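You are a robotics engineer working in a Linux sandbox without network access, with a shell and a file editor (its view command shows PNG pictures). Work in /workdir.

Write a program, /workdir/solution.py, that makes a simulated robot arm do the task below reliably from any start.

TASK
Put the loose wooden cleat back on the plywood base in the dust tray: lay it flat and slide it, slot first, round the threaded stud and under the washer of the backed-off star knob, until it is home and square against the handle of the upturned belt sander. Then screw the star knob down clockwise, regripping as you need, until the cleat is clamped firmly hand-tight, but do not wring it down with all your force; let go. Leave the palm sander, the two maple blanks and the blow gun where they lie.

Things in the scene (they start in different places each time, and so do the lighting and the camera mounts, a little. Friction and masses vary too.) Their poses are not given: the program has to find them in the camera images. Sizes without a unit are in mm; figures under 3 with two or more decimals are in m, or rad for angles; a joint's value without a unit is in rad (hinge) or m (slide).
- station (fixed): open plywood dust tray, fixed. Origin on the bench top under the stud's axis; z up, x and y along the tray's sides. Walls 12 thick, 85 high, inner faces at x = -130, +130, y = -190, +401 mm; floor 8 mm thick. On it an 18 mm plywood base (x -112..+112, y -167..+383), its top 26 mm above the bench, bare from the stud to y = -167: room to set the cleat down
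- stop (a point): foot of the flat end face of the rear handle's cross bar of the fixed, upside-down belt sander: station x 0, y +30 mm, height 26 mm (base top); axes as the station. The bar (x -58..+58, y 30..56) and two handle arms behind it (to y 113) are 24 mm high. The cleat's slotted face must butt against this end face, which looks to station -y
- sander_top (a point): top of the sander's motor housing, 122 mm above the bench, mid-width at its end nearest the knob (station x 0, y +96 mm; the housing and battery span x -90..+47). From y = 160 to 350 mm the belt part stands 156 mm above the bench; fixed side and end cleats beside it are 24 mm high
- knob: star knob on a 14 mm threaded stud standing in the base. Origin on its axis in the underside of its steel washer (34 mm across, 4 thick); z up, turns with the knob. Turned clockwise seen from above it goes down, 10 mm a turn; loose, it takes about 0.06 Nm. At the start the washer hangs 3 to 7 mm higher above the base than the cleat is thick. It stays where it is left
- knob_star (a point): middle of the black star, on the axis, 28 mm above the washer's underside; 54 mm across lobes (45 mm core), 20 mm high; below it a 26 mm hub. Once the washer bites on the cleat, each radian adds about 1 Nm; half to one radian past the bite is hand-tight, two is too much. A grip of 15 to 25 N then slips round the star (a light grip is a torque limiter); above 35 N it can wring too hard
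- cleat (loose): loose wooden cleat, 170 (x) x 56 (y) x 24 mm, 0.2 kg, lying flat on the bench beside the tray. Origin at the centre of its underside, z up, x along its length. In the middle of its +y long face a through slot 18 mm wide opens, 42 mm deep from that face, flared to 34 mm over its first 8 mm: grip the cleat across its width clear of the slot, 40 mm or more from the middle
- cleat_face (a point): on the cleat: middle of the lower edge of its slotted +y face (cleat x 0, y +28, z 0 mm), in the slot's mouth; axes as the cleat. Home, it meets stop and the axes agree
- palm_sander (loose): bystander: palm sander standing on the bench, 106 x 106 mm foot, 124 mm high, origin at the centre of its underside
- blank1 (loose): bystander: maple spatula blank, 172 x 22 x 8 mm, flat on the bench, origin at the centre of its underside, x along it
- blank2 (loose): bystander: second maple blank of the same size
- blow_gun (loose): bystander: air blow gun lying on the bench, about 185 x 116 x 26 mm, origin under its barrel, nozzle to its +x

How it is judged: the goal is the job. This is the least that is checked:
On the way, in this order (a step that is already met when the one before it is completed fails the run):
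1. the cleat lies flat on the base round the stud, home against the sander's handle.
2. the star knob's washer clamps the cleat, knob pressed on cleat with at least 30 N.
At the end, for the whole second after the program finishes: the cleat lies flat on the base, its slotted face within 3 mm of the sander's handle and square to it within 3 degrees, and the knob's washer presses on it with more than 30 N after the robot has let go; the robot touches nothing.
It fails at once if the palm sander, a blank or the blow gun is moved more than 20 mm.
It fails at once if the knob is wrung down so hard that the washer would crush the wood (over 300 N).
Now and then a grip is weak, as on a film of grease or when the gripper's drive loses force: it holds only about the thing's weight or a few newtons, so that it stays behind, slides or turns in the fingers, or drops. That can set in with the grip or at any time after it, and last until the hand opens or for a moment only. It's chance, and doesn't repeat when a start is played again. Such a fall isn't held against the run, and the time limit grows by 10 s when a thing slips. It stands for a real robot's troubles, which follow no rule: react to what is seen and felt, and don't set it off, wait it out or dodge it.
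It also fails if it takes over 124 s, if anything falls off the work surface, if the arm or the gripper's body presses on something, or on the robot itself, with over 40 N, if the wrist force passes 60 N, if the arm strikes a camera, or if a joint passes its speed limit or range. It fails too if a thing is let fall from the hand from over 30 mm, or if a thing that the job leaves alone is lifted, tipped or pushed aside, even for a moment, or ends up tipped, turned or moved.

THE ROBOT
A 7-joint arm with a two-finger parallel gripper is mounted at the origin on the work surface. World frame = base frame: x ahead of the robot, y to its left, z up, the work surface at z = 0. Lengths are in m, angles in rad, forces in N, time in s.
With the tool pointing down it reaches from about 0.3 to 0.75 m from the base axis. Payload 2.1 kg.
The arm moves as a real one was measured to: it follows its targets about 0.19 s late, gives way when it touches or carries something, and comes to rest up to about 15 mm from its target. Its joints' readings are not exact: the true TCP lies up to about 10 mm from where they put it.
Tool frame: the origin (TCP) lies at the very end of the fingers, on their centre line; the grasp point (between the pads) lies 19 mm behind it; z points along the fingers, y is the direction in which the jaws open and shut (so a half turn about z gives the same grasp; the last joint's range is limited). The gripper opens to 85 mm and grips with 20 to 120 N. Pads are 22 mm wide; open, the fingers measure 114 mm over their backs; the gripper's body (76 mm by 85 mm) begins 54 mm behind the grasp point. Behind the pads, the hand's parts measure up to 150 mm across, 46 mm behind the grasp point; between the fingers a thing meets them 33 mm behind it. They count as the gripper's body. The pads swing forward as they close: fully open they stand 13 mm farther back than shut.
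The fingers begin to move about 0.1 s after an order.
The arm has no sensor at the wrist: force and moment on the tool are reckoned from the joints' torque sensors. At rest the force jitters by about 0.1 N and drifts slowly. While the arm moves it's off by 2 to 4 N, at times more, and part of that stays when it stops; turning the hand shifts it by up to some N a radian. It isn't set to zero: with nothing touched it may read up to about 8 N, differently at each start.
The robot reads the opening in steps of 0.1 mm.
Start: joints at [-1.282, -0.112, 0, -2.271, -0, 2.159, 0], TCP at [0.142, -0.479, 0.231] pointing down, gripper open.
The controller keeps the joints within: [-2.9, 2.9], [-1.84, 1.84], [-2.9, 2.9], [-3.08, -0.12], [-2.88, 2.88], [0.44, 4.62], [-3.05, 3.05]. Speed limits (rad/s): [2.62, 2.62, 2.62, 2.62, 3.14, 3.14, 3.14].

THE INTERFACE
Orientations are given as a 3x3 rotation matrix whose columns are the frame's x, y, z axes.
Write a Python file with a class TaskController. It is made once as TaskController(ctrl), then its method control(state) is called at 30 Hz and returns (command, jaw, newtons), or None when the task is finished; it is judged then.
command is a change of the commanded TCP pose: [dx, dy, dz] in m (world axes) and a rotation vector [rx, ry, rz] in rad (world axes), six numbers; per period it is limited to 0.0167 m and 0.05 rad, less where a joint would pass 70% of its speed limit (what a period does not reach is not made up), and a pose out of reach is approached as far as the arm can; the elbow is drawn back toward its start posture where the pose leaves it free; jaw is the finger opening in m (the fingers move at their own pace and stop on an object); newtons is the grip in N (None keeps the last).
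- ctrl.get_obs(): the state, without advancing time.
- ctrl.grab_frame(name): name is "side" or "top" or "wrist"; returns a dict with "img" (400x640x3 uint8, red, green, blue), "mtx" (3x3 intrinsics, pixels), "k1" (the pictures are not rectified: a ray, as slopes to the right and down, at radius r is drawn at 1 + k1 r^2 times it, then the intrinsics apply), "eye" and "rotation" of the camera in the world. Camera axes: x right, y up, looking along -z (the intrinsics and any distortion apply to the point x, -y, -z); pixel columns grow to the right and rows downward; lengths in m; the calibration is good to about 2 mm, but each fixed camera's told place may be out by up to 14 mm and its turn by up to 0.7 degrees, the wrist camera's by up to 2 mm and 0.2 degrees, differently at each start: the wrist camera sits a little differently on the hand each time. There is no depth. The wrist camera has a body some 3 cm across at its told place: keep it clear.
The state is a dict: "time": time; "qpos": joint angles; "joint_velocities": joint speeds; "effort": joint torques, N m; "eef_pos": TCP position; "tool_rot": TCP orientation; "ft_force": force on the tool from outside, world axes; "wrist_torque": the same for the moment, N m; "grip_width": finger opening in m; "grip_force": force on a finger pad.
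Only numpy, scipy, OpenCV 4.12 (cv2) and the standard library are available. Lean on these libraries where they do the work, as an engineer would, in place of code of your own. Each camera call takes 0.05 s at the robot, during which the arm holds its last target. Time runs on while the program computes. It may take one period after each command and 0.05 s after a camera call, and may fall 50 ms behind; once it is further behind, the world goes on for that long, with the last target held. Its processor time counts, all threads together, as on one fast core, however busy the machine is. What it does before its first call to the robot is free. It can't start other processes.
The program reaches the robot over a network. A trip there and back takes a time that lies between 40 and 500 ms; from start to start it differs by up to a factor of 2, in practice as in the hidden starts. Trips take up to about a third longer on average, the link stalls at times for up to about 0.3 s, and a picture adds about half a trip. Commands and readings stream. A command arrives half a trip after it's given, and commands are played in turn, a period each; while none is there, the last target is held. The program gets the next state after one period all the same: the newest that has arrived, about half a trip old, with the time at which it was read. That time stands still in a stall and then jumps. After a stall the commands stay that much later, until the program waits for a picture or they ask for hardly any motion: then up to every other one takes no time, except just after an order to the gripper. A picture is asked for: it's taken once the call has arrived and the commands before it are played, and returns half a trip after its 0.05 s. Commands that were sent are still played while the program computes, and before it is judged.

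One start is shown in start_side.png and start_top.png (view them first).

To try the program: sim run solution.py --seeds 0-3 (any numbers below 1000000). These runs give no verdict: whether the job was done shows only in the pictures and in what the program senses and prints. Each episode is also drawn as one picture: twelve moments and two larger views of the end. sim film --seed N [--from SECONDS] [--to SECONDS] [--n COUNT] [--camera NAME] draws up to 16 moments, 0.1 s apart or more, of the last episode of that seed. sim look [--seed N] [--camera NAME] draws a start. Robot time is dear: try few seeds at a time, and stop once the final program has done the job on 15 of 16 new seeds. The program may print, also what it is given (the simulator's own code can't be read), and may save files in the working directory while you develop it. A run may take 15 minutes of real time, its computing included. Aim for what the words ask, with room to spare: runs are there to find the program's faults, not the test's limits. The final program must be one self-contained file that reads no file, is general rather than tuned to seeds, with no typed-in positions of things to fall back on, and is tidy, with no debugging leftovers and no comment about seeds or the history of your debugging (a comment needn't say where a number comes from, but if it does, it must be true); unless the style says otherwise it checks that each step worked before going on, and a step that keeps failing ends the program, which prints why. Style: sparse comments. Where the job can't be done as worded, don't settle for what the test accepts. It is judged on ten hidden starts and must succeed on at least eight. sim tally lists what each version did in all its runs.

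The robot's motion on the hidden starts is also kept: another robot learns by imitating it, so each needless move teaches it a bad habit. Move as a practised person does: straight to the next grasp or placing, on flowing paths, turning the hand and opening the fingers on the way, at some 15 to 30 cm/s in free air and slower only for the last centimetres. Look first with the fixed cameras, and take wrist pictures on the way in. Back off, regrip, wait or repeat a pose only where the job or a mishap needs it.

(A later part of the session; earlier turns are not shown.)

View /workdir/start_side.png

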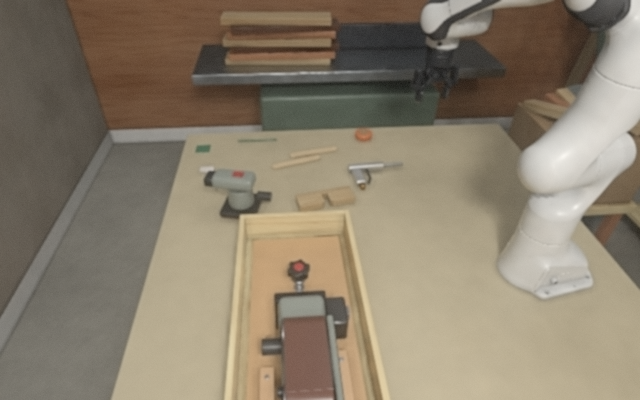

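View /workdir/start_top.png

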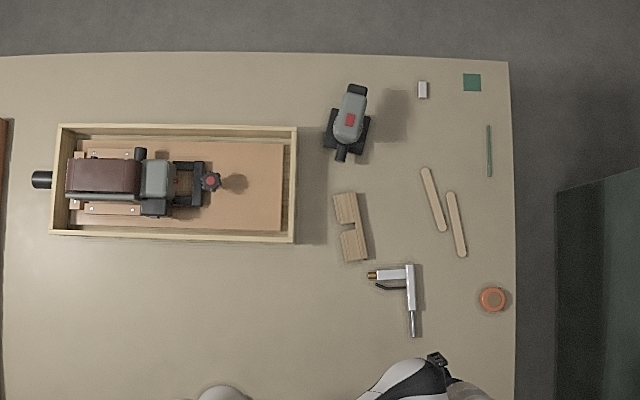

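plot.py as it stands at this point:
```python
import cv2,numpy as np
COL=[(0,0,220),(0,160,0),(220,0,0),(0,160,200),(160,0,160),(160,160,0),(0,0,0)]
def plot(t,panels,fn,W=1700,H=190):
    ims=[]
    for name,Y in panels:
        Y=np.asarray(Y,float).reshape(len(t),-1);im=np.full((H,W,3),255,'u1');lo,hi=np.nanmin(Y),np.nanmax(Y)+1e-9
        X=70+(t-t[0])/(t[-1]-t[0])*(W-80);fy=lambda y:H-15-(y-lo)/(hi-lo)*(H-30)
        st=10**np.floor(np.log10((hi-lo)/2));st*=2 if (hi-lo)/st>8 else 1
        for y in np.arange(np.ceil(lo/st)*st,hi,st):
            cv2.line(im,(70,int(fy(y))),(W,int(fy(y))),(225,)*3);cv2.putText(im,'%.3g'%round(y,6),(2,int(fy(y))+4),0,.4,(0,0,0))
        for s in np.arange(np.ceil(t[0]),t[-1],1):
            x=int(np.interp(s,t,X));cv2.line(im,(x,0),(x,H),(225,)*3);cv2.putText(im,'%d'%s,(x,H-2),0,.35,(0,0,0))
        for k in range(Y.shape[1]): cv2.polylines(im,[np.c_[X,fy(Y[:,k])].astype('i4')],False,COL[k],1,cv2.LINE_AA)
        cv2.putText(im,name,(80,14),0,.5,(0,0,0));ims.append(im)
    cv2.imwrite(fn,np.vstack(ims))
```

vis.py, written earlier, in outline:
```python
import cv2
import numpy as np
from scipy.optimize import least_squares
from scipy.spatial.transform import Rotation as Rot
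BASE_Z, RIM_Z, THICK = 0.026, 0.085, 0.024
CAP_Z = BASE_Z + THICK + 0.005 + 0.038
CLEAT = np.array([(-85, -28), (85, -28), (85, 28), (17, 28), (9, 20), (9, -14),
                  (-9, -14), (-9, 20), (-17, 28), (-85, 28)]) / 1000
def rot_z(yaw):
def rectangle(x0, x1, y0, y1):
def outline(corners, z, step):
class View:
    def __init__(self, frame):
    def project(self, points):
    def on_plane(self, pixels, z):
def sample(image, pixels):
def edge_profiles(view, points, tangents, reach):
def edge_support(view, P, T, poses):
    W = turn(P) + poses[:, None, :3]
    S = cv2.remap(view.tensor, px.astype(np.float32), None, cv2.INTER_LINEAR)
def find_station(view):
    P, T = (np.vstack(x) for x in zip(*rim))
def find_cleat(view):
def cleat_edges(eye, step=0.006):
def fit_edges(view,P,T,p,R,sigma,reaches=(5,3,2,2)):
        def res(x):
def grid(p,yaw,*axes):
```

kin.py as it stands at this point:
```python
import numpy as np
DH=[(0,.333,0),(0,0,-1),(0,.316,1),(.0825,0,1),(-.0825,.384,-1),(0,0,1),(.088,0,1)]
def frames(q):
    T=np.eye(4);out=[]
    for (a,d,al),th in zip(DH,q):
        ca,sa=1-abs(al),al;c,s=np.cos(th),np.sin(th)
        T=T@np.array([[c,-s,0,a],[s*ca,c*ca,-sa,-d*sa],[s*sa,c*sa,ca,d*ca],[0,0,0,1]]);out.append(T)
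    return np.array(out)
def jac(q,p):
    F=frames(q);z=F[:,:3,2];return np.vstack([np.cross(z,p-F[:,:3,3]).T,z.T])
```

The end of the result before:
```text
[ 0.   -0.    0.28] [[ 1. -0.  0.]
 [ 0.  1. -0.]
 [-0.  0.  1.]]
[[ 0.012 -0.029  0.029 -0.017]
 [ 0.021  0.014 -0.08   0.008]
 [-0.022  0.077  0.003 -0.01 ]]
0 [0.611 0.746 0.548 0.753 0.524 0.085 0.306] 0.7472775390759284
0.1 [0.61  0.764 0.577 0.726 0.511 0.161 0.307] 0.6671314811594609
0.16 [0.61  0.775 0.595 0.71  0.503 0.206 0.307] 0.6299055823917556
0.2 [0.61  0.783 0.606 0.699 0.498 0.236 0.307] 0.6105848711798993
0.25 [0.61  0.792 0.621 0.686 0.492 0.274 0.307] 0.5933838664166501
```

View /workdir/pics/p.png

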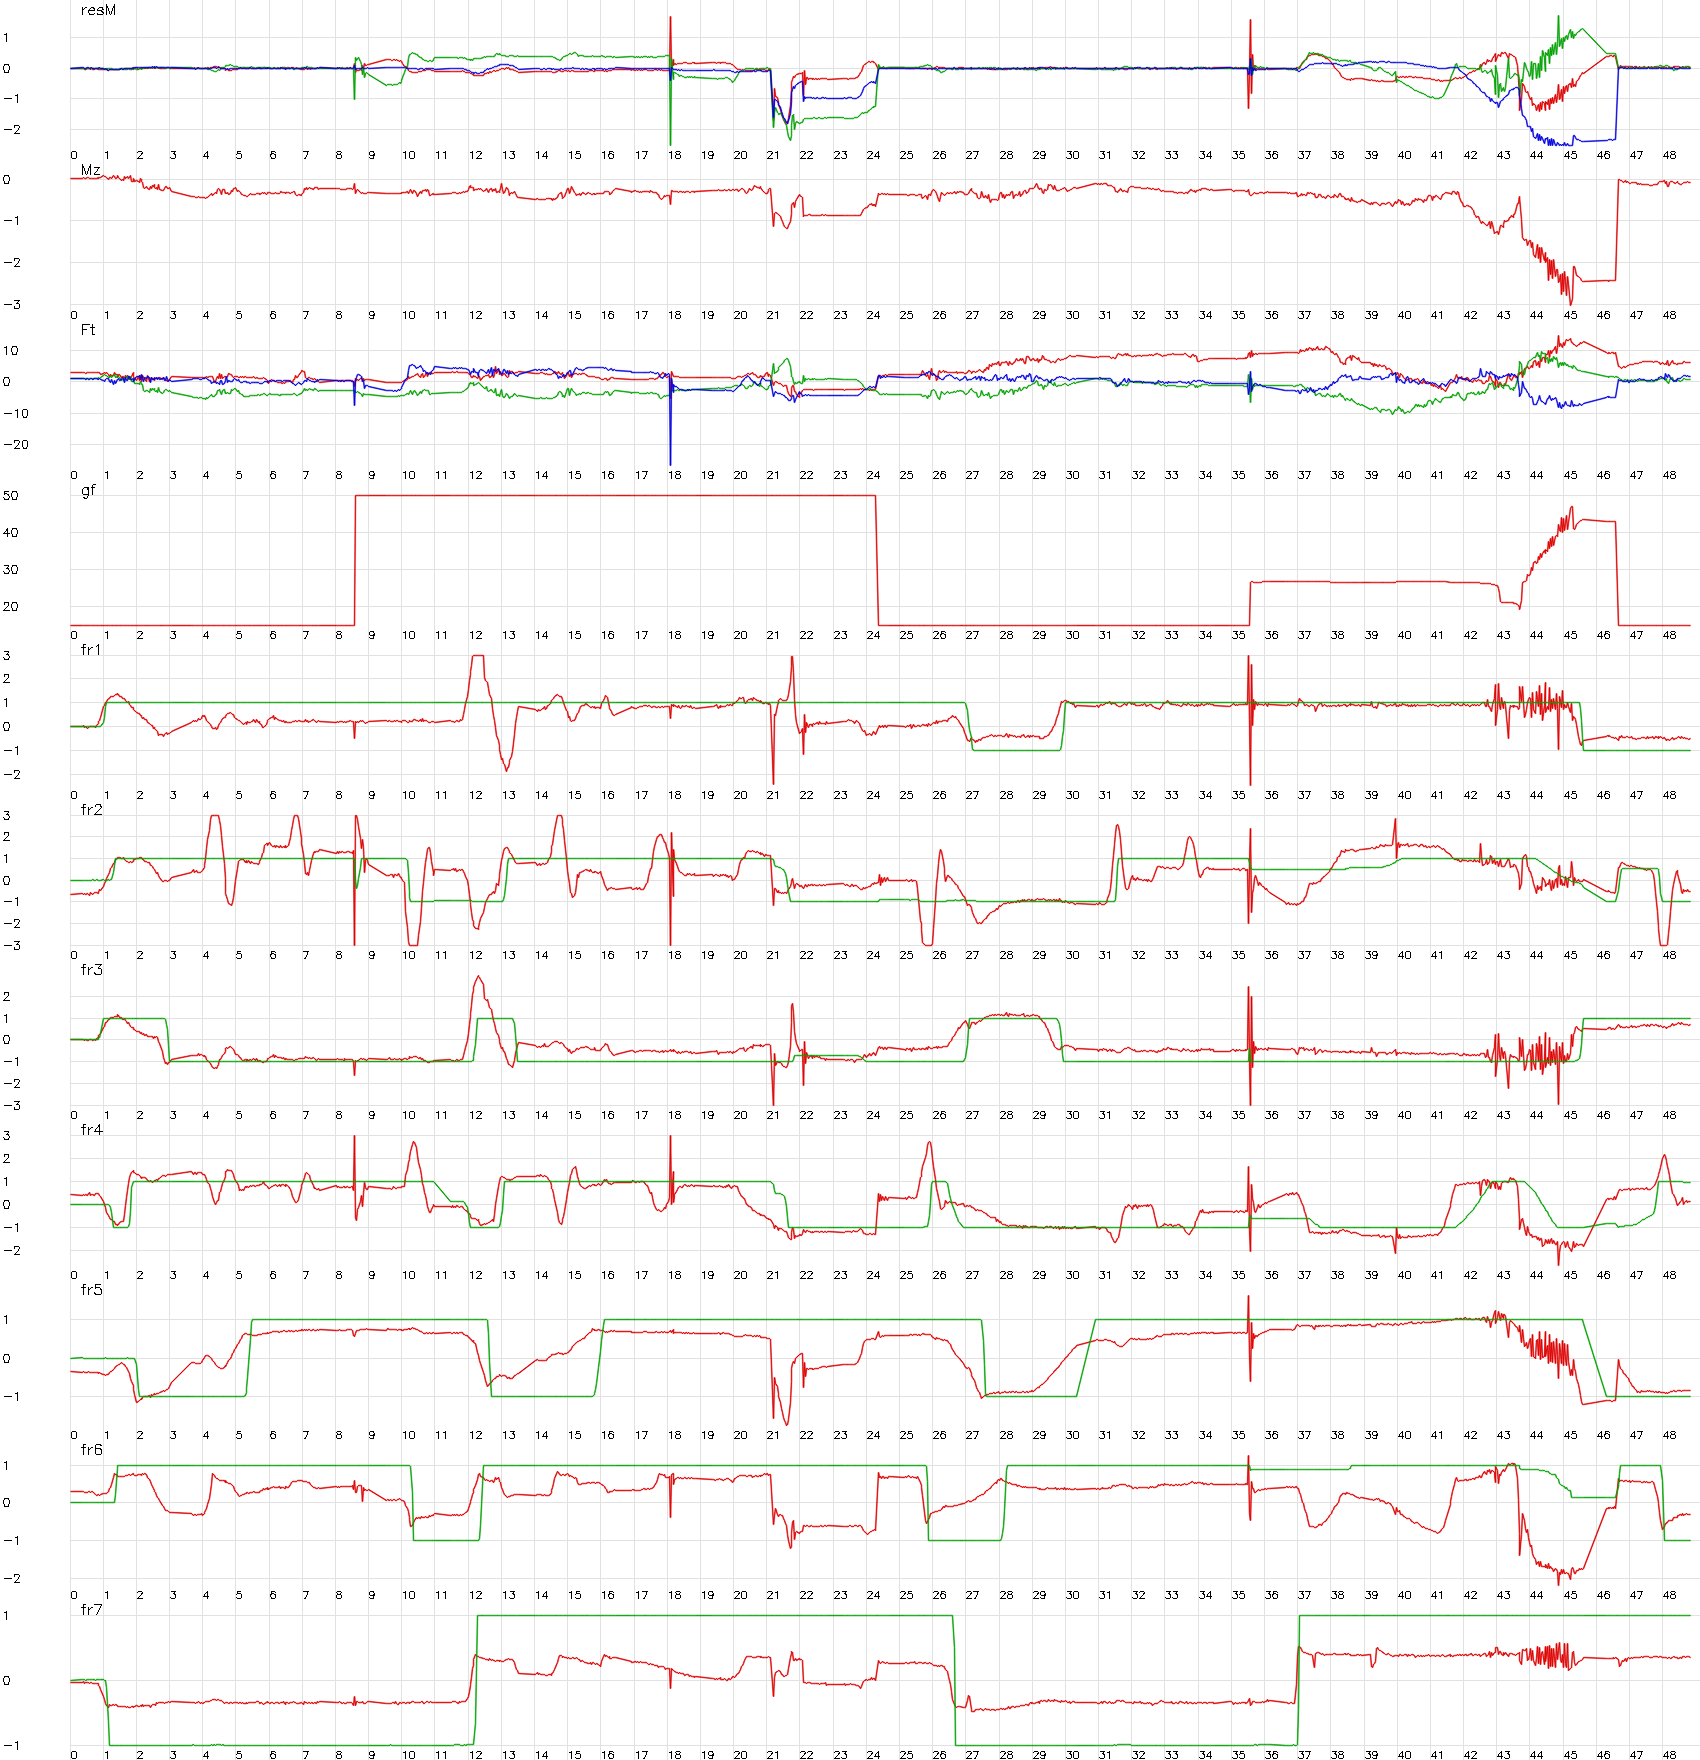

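```bash
cd /workdir; cat > a4.py <<'E'
import pickle;from plot import *;from vis import *;from kin import *
np.set_printoptions(precision=3,suppress=True,linewidth=150)
Q0=np.array([-1.282,-0.112,0,-2.271,0,2.159,0])
def fk(q):
    T=frames(q)[-1];return T[:3,3]+.28*T[:3,2],T[:3,:3]
def ik(L,k):
    q=Q0.copy();out=[]
    for l in L:
        p,R=fk(q);J=jac(q,p);Ji=np.linalg.pinv(J)
        q=q+Ji@np.r_[l['cp']-p,Rot.from_matrix(l['cR']@R.T).as_rotvec()]+k*(np.eye(7)-Ji@J)@(Q0-q);out.append(q)
    return np.array(out)
L,F,I=pickle.load(open('data/ex2.pkl','rb'));g=lambda k:np.array([l[k] for l in L]);t=g('time');q=g('qpos')
still=np.array([i>14 and np.abs(L[i]['cp']-L[i-14]['cp']).max()<1e-4 and np.abs(L[i]['cR']-L[i-14]['cR']).max()<1e-3 for i in range(len(L))])
for k in (.005,.008,.01,.012,.015,.02,.03):
    qc=ik(L,k);print(k,(qc-q)[still].std(0))
qc=ik(L,.01)
Ft=np.einsum('nji,nj->ni',g('tool_rot'),g('ft_force'))
plot(t,[('q%d'%(j+1),np.c_[qc[:,j],q[:,j]]) for j in range(6)],'pics/p.png')
P=g('eef_pos');R=g('tool_rot')
G=[]
for qq in q:
    Fr=frames(qq);cols=[]
    for k in range(1,7):
        for r in np.vstack([np.zeros(3),np.eye(3)]):
            p=Fr[k,:3,3]+Fr[k,:3,:3]@r;j=jac(qq,p)[2].copy();j[k+1:]=0;cols.append(j)
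    G.append(np.array(cols).T)
G=np.array(G)
s=np.zeros_like(q)
for i in range(1,len(q)): s[i]=np.clip(s[i-1]+(q[i]-q[i-1])/.002,-1,1)
m=(t>37)&(t<42.5)|(t>44)&(t<46.5)|(t>22.2)&(t<25)|still
for back in (.173,.22,.26,.28,.3,.33):
    tau=g('effort')+np.array([jac(q[i],P[i]-back*R[i][:,2]).T@np.r_[L[i]['ft_force'],L[i]['wrist_torque']] for i in range(len(t))])
    X=np.concatenate([G,s[:,:,None]*np.eye(7)],2)[m].reshape(-1,G.shape[2]+7);w=np.linalg.lstsq(X,tau[m].ravel(),rcond=1e-6)[0];print(back,w[-7:],(tau[m].ravel()-X@w).reshape(-1,7).std(0))
E
python3 a4.py
```

View /workdir/pics/p.png

```text
0.005 [0.245 0.078 0.251 0.011 0.168 0.042 0.105]
0.008 [0.243 0.078 0.249 0.011 0.166 0.042 0.105]
0.01 [0.242 0.078 0.248 0.011 0.166 0.042 0.105]
0.012 [0.242 0.079 0.248 0.011 0.165 0.043 0.105]
0.015 [0.242 0.079 0.248 0.011 0.165 0.043 0.106]
0.02 [0.242 0.079 0.248 0.011 0.165 0.043 0.106]
0.03 [0.242 0.08  0.248 0.011 0.165 0.043 0.106]
0.173 [0.632 0.539 0.423 0.734 0.464 0.479 0.301] [0.457 0.665 0.356 0.712 0.464 0.653 0.142]
0.22 [0.631 0.592 0.467 0.715 0.456 0.458 0.301] [0.456 0.68  0.343 0.627 0.427 0.555 0.142]
0.26 [0.631 0.637 0.503 0.699 0.449 0.44  0.302] [0.455 0.703 0.334 0.561 0.399 0.479 0.141]
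0.28 [0.631 0.659 0.522 0.69  0.445 0.431 0.302] [0.455 0.718 0.33  0.531 0.386 0.444 0.141]
0.3 [0.631 0.682 0.54  0.682 0.442 0.422 0.302] [0.455 0.735 0.327 0.502 0.374 0.411 0.141]
0.33 [0.631 0.716 0.568 0.67  0.437 0.408 0.303] [0.454 0.764 0.323 0.465 0.358 0.37  0.141]
```

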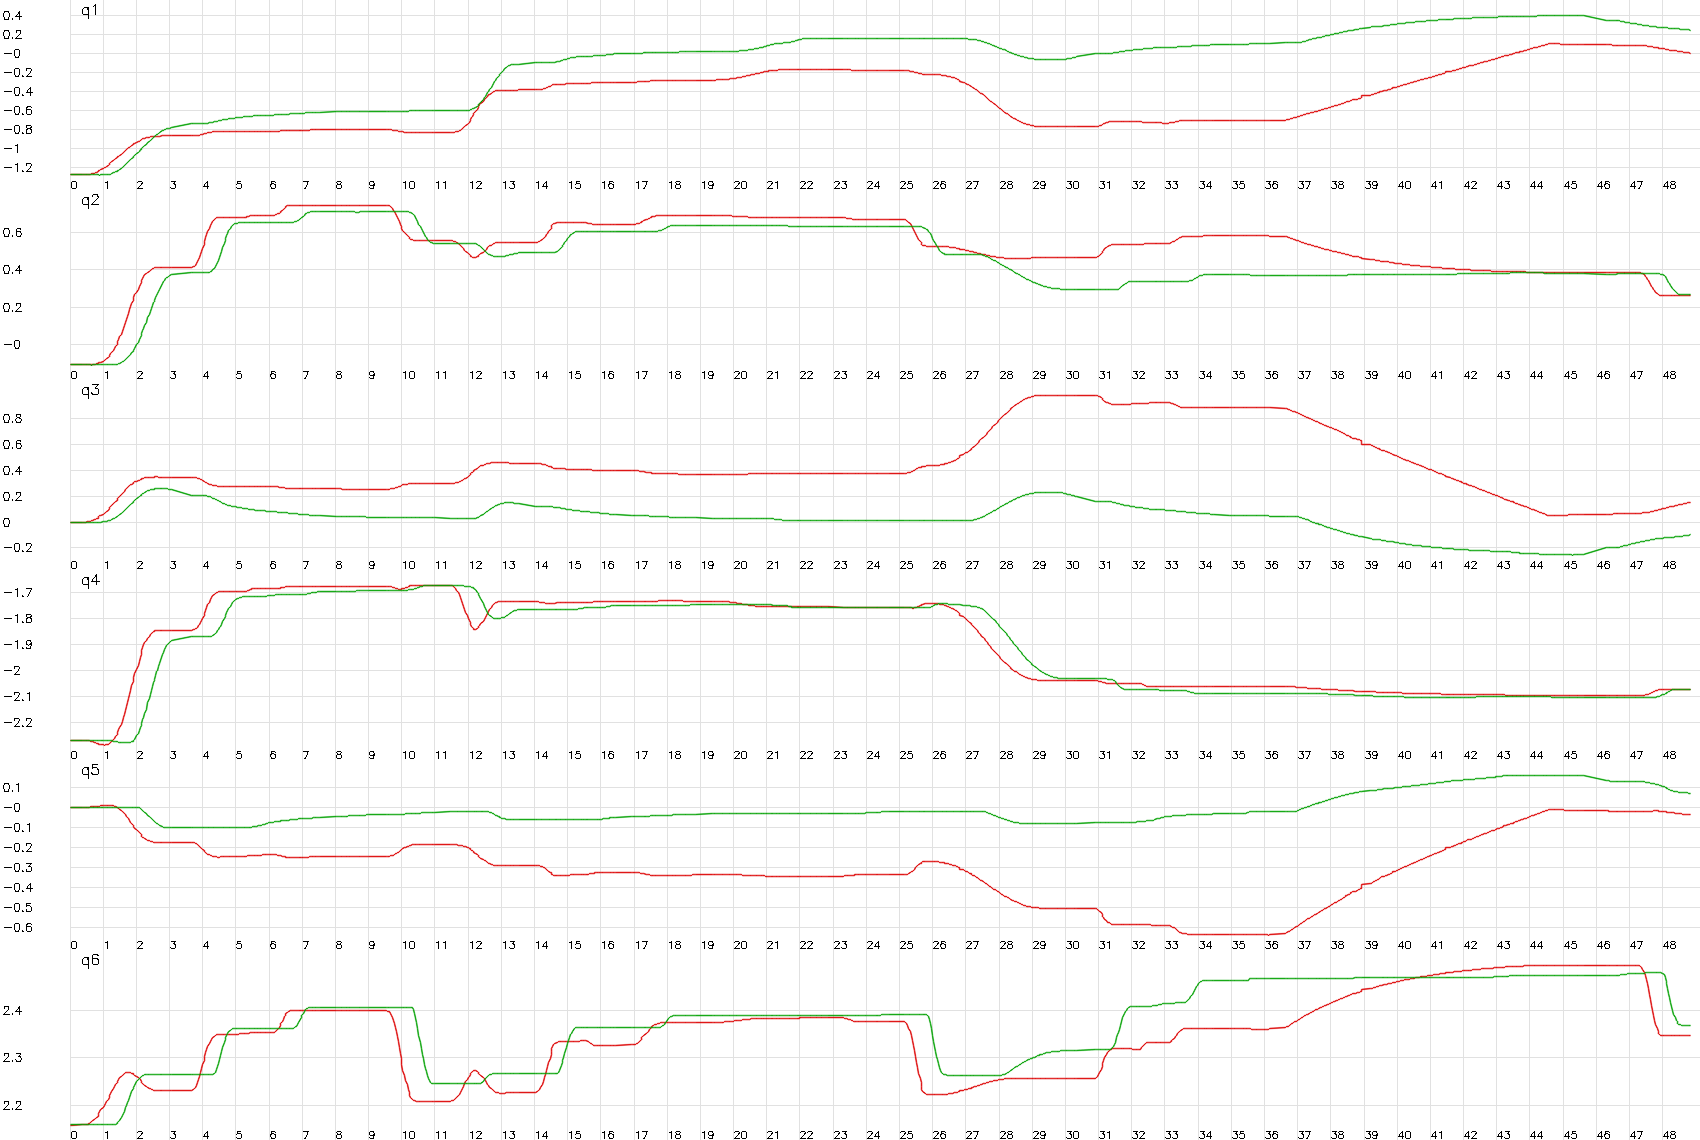

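```bash
cd /workdir; cat > a4.py <<'E'
import pickle;from plot import *;from vis import *;from kin import *
np.set_printoptions(precision=3,suppress=True,linewidth=150)
Q0=np.array([-1.282,-0.112,0,-2.271,0,2.159,0])
def fk(q):
    T=frames(q)[-1];return T[:3,3]+.28*T[:3,2],T[:3,:3]
def ik(L,k):
    q=Q0.copy();out=[]
    for l in L:
        p,R=fk(q);J=jac(q,p);Ji=np.linalg.pinv(J)
        q=q+Ji@np.r_[l['cp']-p,Rot.from_matrix(l['cR']@R.T).as_rotvec()]-k*(np.eye(7)-Ji@J)[:,2]*q[2];out.append(q)
    return np.array(out)
L,F,I=pickle.load(open('data/ex2.pkl','rb'));g=lambda k:np.array([l[k] for l in L]);t=g('time');q=g('qpos')
still=np.array([i>18 and np.abs(L[i]['cp']-L[i-18]['cp']).max()<1e-3 and np.abs(L[i]['cR']-L[i-18]['cR']).max()<2e-3 for i in range(len(L))])
b=[]
for k in (.01,.02,.025,.03,.035,.04,.05):
    qc=ik(L,k);print(k,(qc[:-15]-q[15:])[still[15:]].std(0));b.append(((qc[:-15]-q[15:])[still[15:]].std(),k))
qc=ik(L,min(b)[1])
P=g('eef_pos');R=g('tool_rot')
err=np.c_[P-g('cp'),Rot.from_matrix(R@g('cR').transpose(0,2,1)).as_rotvec()]
J=np.array([jac(a,fk(a)[0]) for a in qc]);Jk=np.array([jac(a,fk(a)[0]-.173*fk(a)[1][:,2]) for a in qc])
def sim(x):
    f=np.abs(x[:7]);Kq=np.array([40,30,50,25,35,25,10.])*x[7];Kx=np.array([x[8]*750]*3+[15*x[9]]*3)
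    K=np.einsum('nki,k,nkj->nij',Jk,Kx,Jk)+np.diag(Kq);y=Q0.copy();out=[]
    for i in range(len(t)):
        d=np.zeros(7);tau=K[i]@(qc[i]-y);A=K[i]*2
        for _ in range(4):
            for j in range(7):
                r=tau[j]-A[j]@d+A[j,j]*d[j];d[j]=np.sign(r)*max(abs(r)-f[j],0)/A[j,j]
        y=y+d;out.append(J[i]@(y-qc[i]))
    return np.array(out)
m=still&((t<8.4)|((t>10.5)&(t<17.5))|((t>26)&(t<35.3))|(t>48))
x0=np.array([.65,1.1,.7,1.1,.85,.5,.35,1,1,1]);W=np.array([1,1,1,.2,.2,.2])*1000
r=least_squares(lambda x:np.r_[((sim(x)-err)[m]*W).ravel()/10,(x-x0)*2],x0,diff_step=.05,max_nfev=6);print(r.x,(err[m]*W).std(0),((sim(x0)-err)[m]*W).std(0),((sim(r.x)-err)[m]*W).std(0))
S=sim(r.x)
plot(t,[('e%d'%j,np.clip(np.c_[S[:,j],np.where(still,err[:,j],0),err[:,j]]*W[j],-10,10)) for j in range(6)],'pics/p.png')
E
python3 a4.py
```

View /workdir/pics/p.png

```text
0.01 [0.165 0.019 0.17  0.013 0.11  0.015 0.051]
0.02 [0.068 0.013 0.069 0.012 0.045 0.012 0.023]
0.025 [0.035 0.011 0.036 0.012 0.024 0.012 0.028]
0.03 [0.013 0.01  0.014 0.012 0.012 0.011 0.036]
0.035 [0.016 0.01  0.017 0.012 0.014 0.011 0.043]
0.04 [0.029 0.01  0.031 0.012 0.021 0.011 0.048]
0.05 [0.05  0.01  0.052 0.012 0.034 0.011 0.057]
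[0.614 1.008 0.855 0.995 0.932 0.555 0.328 0.949 1.214 0.876] [3.613 2.615 2.633 1.679 1.85  1.768] [1.73  1.029 2.351 0.776 0.654 0.505] [1.47  1.    2.259 0.801 0.511 0.485]
```

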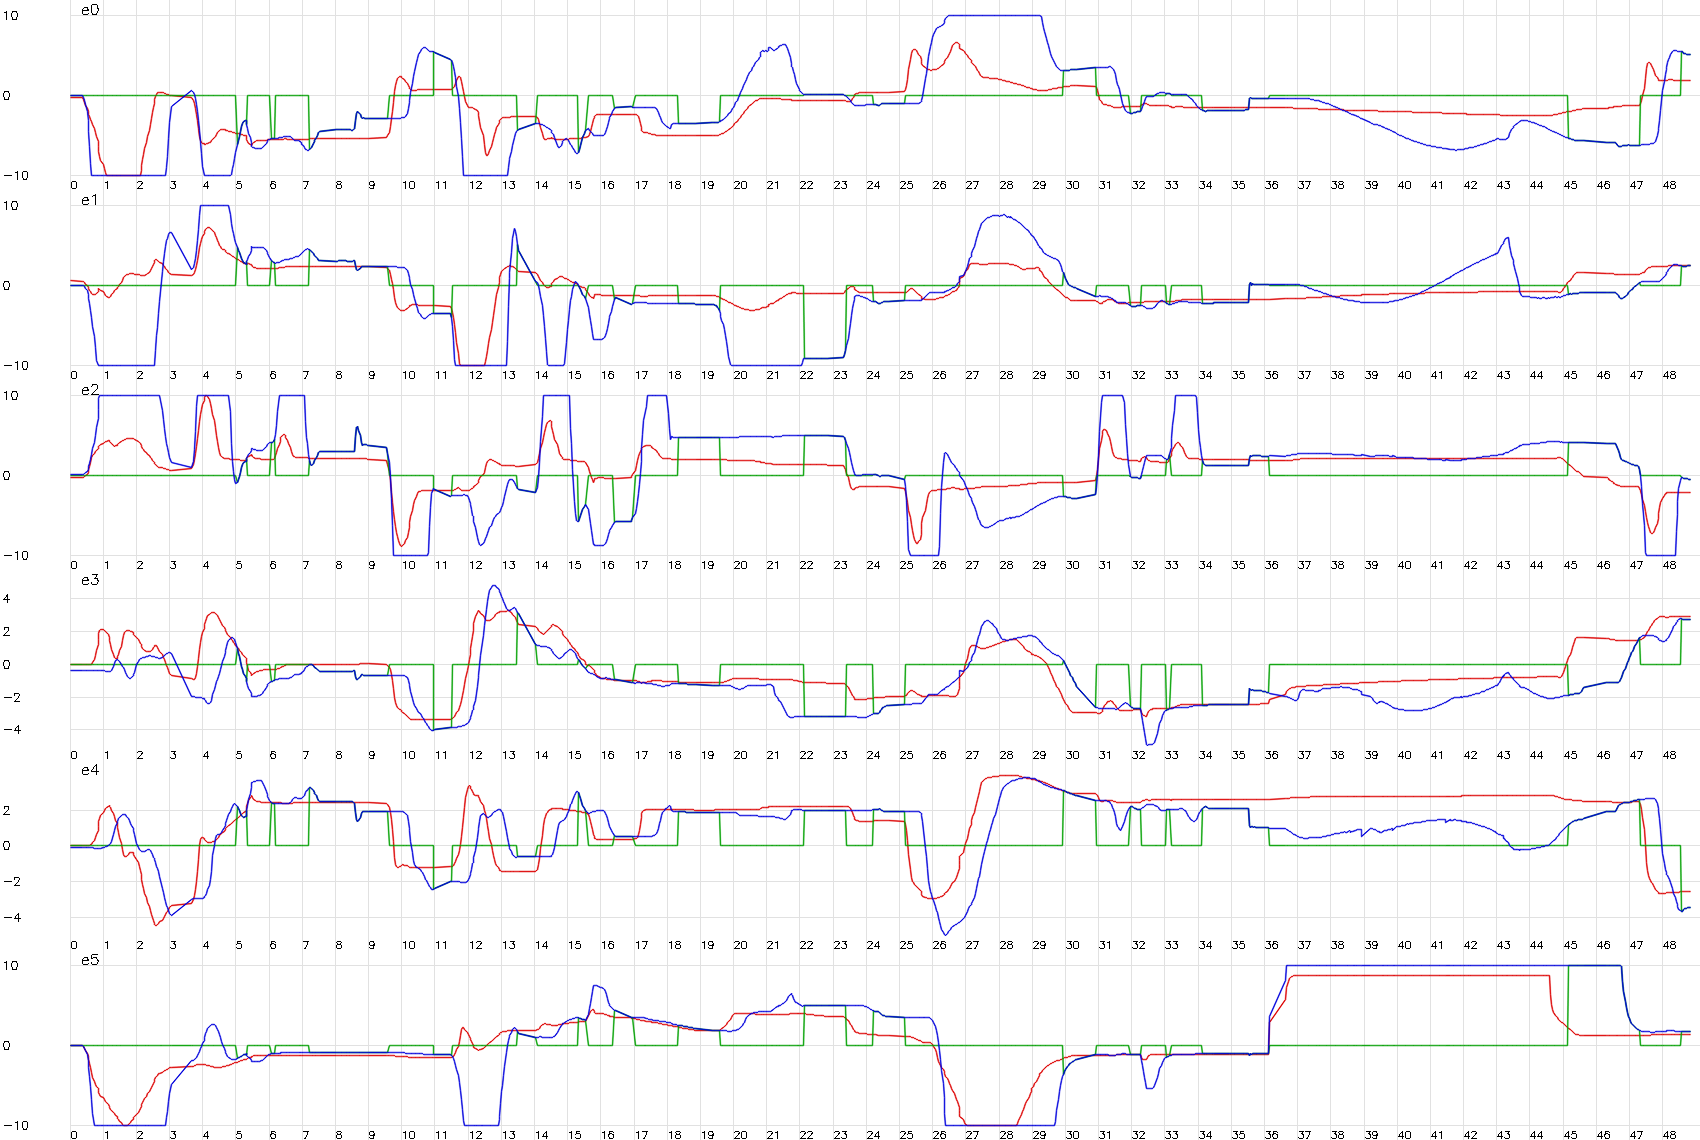

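```bash
cd /workdir; cat > t2.py <<'E'
from vis import *
import pickle
from plot import *
np.set_printoptions(precision=4,suppress=True,linewidth=150)
L,F,I=pickle.load(open('data/ex2.pkl','rb'));g=lambda k:np.array([l[k] for l in L]);t=g('time')
S,sy=I['S'],I['sy'];Rs=rot_z(sy)
o=pickle.load(open('data/s0_284.pkl','rb'));w=o['wrist'];o=o['obs']
ME=o['tool_rot'].T@(w['eye']-o['eef_pos']);MR=o['tool_rot'].T@w['rotation'];print(ME,Rot.from_matrix(MR).as_rotvec())
def circle(r,z,n=24):
    a=np.arange(n)*2*np.pi/n;return outline(r*np.c_[np.cos(a),np.sin(a)],z,1)
parts=[outline(rectangle(-.13-t_,.13+t_,-.19-t_,.401+t_),RIM_Z,.008) for t_ in (0,.012)]+[outline(rectangle(-.112,.112,-.167,.383),BASE_Z,.008),outline(rectangle(-.058,.058,.03,.056),BASE_Z,.004),outline(rectangle(-.058,.058,.03,.056),.05,.004),circle(.012,CAP_Z),circle(.027,CAP_Z),circle(.012,BASE_Z),circle(.017,.055)]
P,T=(np.vstack(x) for x in zip(*parts));ims=[]
for k in (5,7,9,10):
    v=View(F[k][2]);im=cv2.resize(v.img[...,::-1],None,fx=1.5,fy=1.5,interpolation=cv2.INTER_CUBIC)
    for u in v.project(S+P@Rs.T): cv2.circle(im,tuple(((u+.5)*1.5).astype(int)),1,(0,255,0),-1)
    ims.append(im)
cv2.imwrite('pics/w.png',np.vstack([np.hstack(ims[:2]),np.hstack(ims[2:])]))
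for k in range(3,9):
    v=View(F[k][2]);Rt=v.rot@MR.T;pt=v.eye-Rt@ME
    R=Rt@np.diag([1,-1,-1.]);p=pt+R@[-.075,0,0]
    Pc,Tc=cleat_edges((v.eye-p)@R)
    p,R,q,*_=fit_edges(v,Pc,Tc,p,R,[.003,.002,.003,.01,.02,.01],(8,5,3,2,2))
    print(k,q,'inhand',Rt.T@(p-pt),Rot.from_matrix(Rt.T@R@np.diag([1,-1,-1.])).as_rotvec(),'station',(p-S)@Rs,Rot.from_matrix(Rs.T@R).as_rotvec())
m=(t>17)&(t<25)
plot(t[m],[('y',((g('eef_pos')-S)@Rs)[m,1]),('x',((g('eef_pos')-S)@Rs)[m,0]),('z',g('eef_pos')[m,2].clip(0,.035)),('F',(g('ft_force')@Rs)[m].clip(-12,12)),('M',(g('wrist_torque')@Rs)[m].clip(-3,3))],'pics/p.png')
cv2.imwrite('pics/z.png',cv2.resize(F[7][2]['img'][50:190,420:600,::-1],None,fx=6,fy=6,interpolation=cv2.INTER_CUBIC))
E
python3 t2.py
```

View /workdir/pics/w.png

View /workdir/pics/p.png

```text
[-0.0764  0.0194 -0.1415] [ 2.0567 -2.0568 -0.3152]
3 0.6031746031746031 inhand [-0.0749  0.0002  0.0031] [-0.0279  0.0099  0.0239] station [-0.1627 -0.4278 -0.    ] [-0.0278 -0.0048 -0.2951]
4 0.7301587301587301 inhand [-0.0746 -0.0003  0.0046] [-0.0012  0.0294  0.0238] station [-0.1558 -0.4341  0.1055] [-0.0205 -0.0471 -0.2959]
5 0.6825396825396826 inhand [-0.0741  0.0002  0.0039] [-0.0242  0.0093  0.0194] station [-0.0049 -0.0931  0.1058] [-0.0124 -0.0228 -0.0112]
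6 0.7142857142857143 inhand [-0.0744  0.0002  0.0049] [-0.0228  0.0356  0.0191] station [ 0.0032 -0.0709  0.0422] [-0.0265 -0.0416 -0.0164]
7 0.746031746031746 inhand [-0.0746  0.0002  0.0039] [-0.0276  0.0235  0.0243] station [ 0.0009 -0.0702  0.0253] [-0.0313 -0.0225 -0.0303]
8 0.6190476190476191 inhand [-0.0741  0.0003  0.0024] [-0.019  -0.02    0.0196] station [0.0037 0.0032 0.0272] [-0.0321  0.023  -0.0105]
```

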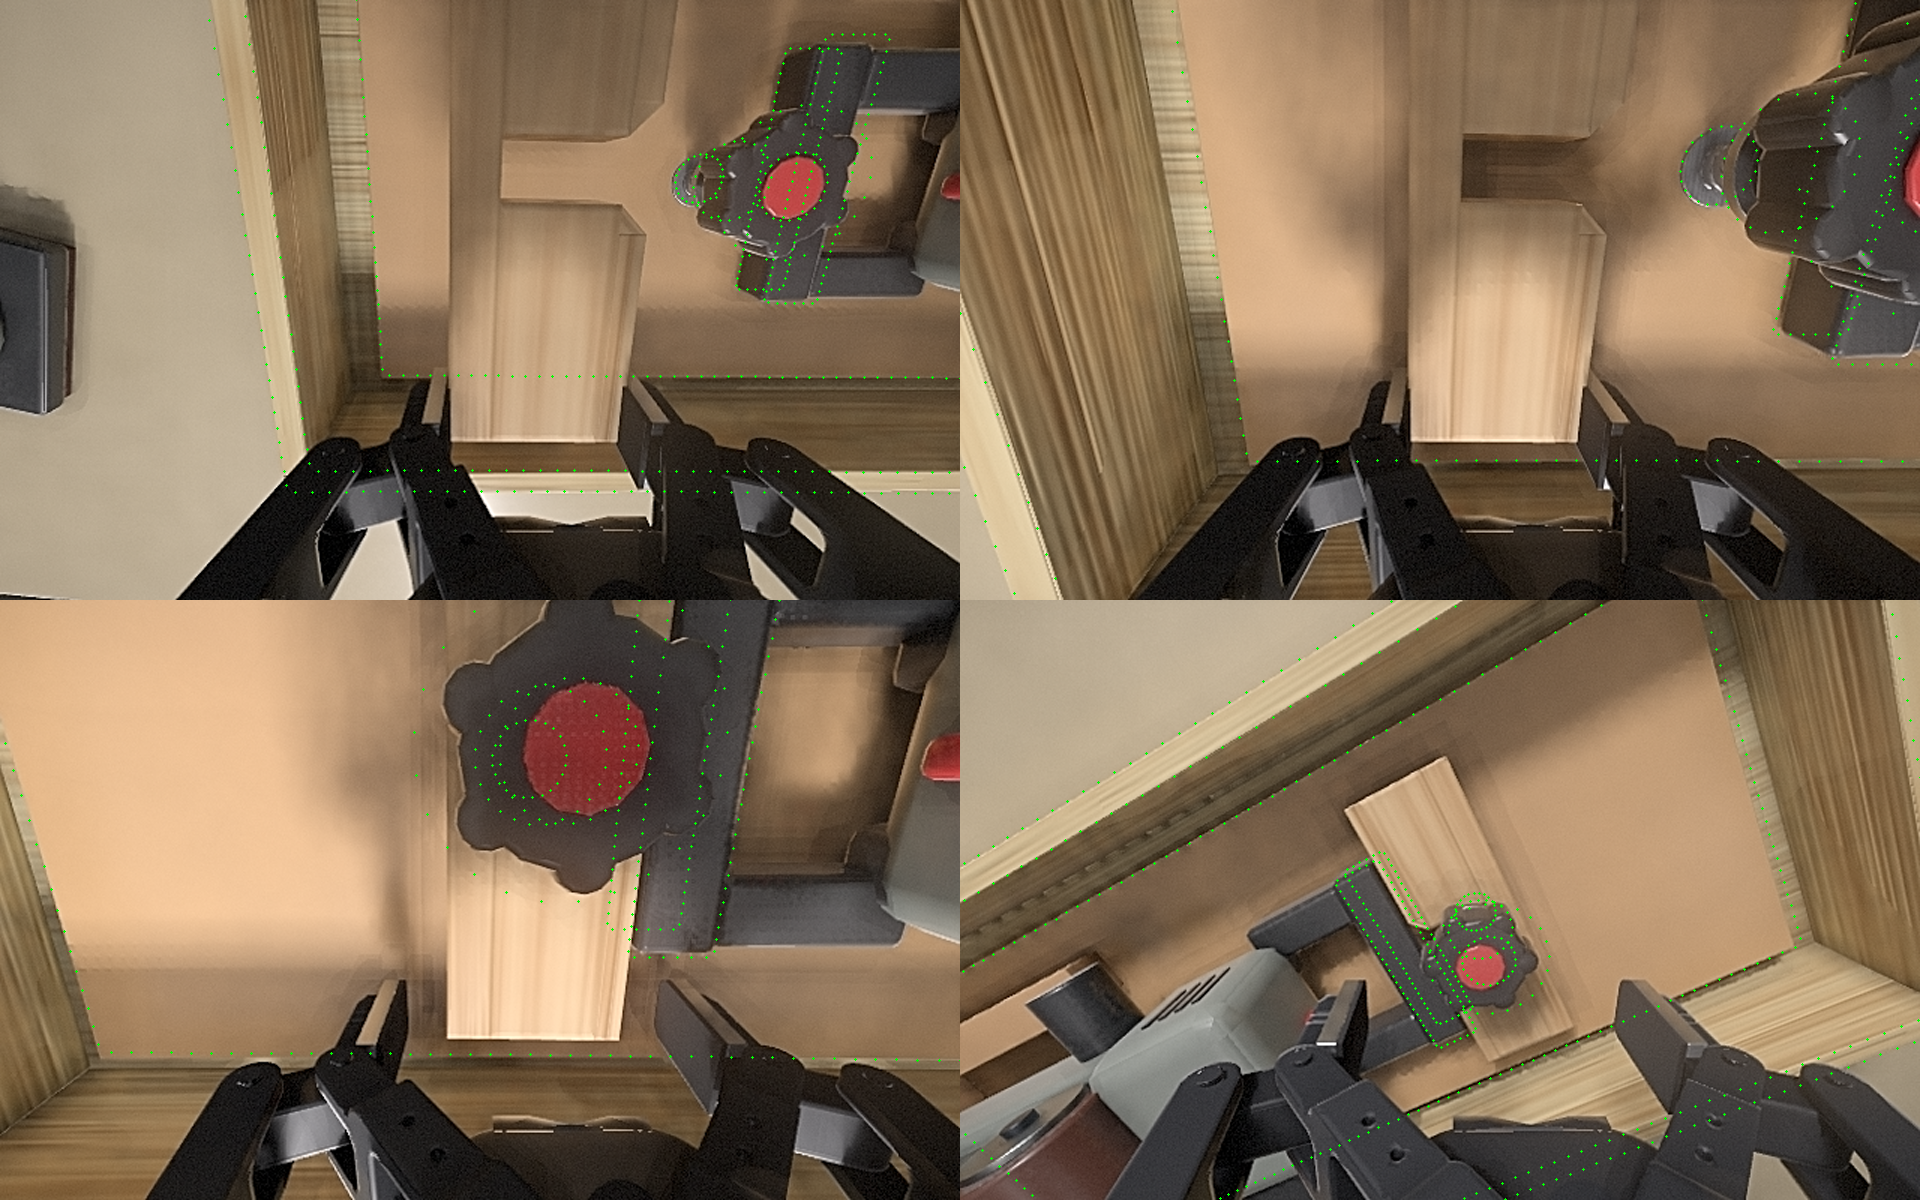

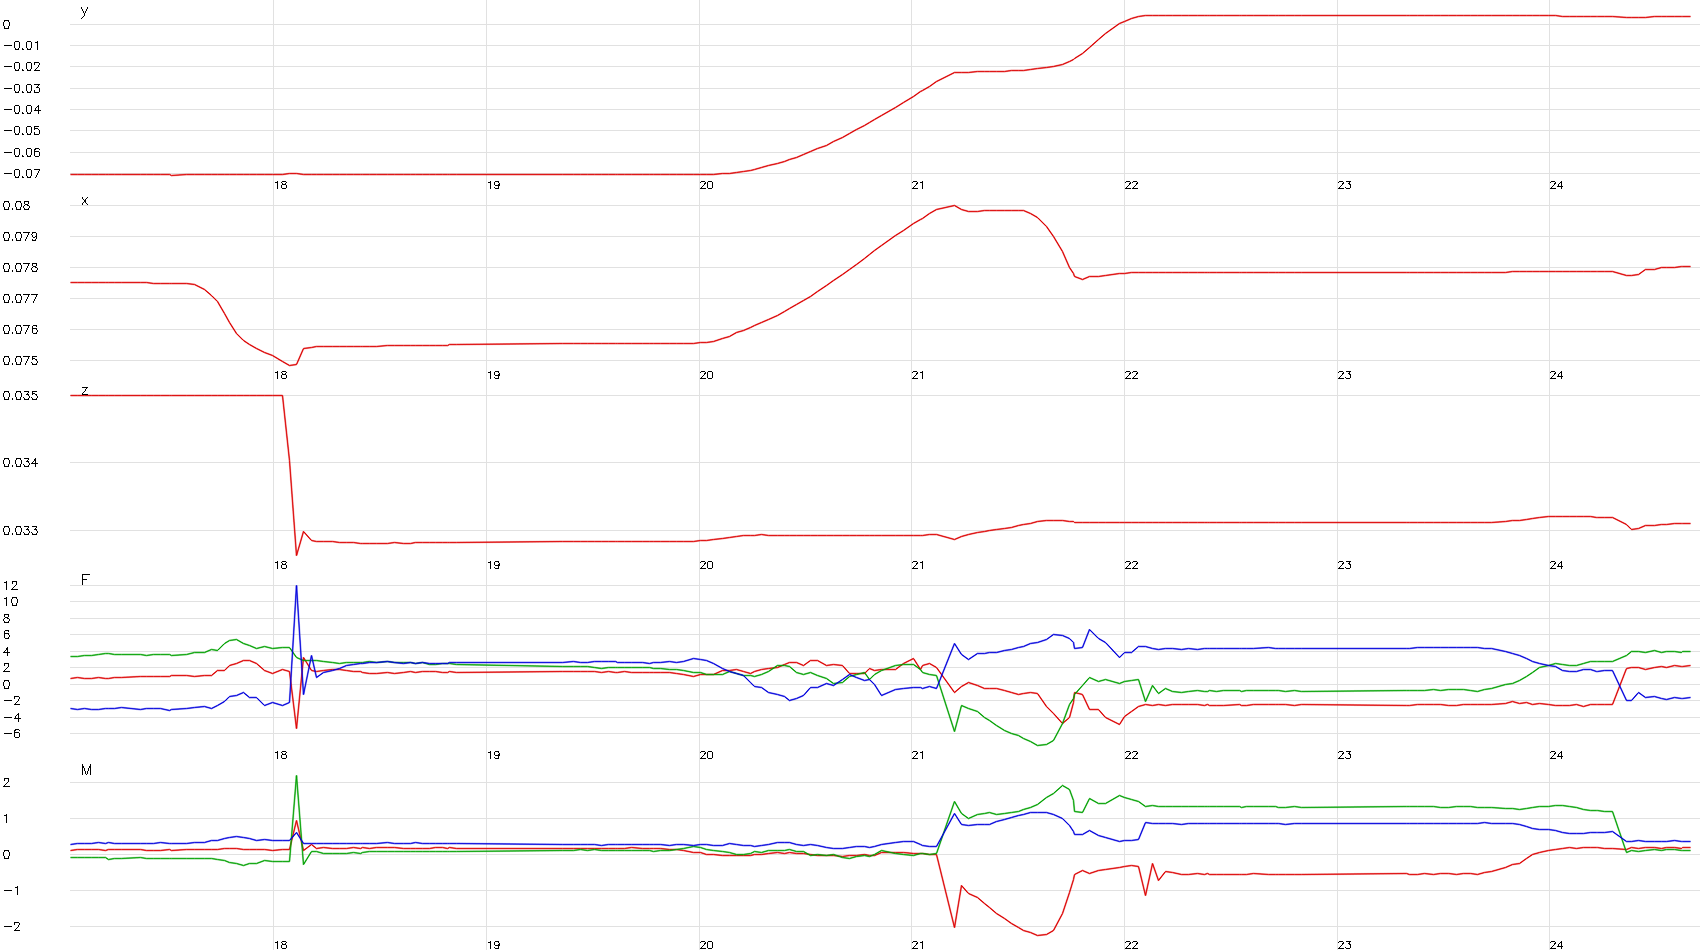

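```bash
cd /workdir; cat >> t2.py <<'E'
ims=[]
for k in (1,2,4,5):
    v=View(F[k][2]);Rt=v.rot@MR.T;pt=v.eye-Rt@ME
    R=Rt@np.diag([1,-1,-1.]);p=pt+R@[-.0746,0,-.003]
    if k<3: p,R=I['C'],rot_z(I['cy'])
    Pc,Tc=cleat_edges((v.eye-p)@R)
    p2,R2,q,*_=fit_edges(v,Pc,Tc,p,R,[.003,.002,.003,.003,.005,.02],(5,3,2,2));print(k,q,p2-p,Rot.from_matrix(R2@R.T).as_rotvec())
    im=cv2.resize(v.img[:310,265:465,::-1],None,fx=2.4,fy=2.4,interpolation=cv2.INTER_CUBIC)
    for pp,RR,c in ((p,R,(0,255,0)),(p2,R2,(255,0,0))):
        for u in v.project(pp+Pc@RR.T): cv2.circle(im,tuple(((u-[265,0]+.5)*2.4).astype(int)),1,c,-1)
    ims.append(im)
cv2.imwrite('pics/w.png',np.hstack(ims))
E
python3 t2.py | tail -4
```

View /workdir/pics/w.png

```text
1 0.7471264367816092 [0.     0.     0.0001] [-0.0004 -0.0072  0.0002]
2 0.7903225806451613 [-0.0006  0.002  -0.0003] [-0.018  -0.0103  0.0005]
4 0.746031746031746 [ 0.0001  0.0004 -0.0017] [-0.0002 -0.0298 -0.0229]
5 0.6666666666666666 [ 0.0005 -0.     -0.001 ] [-0.0173 -0.0128 -0.0197]
```

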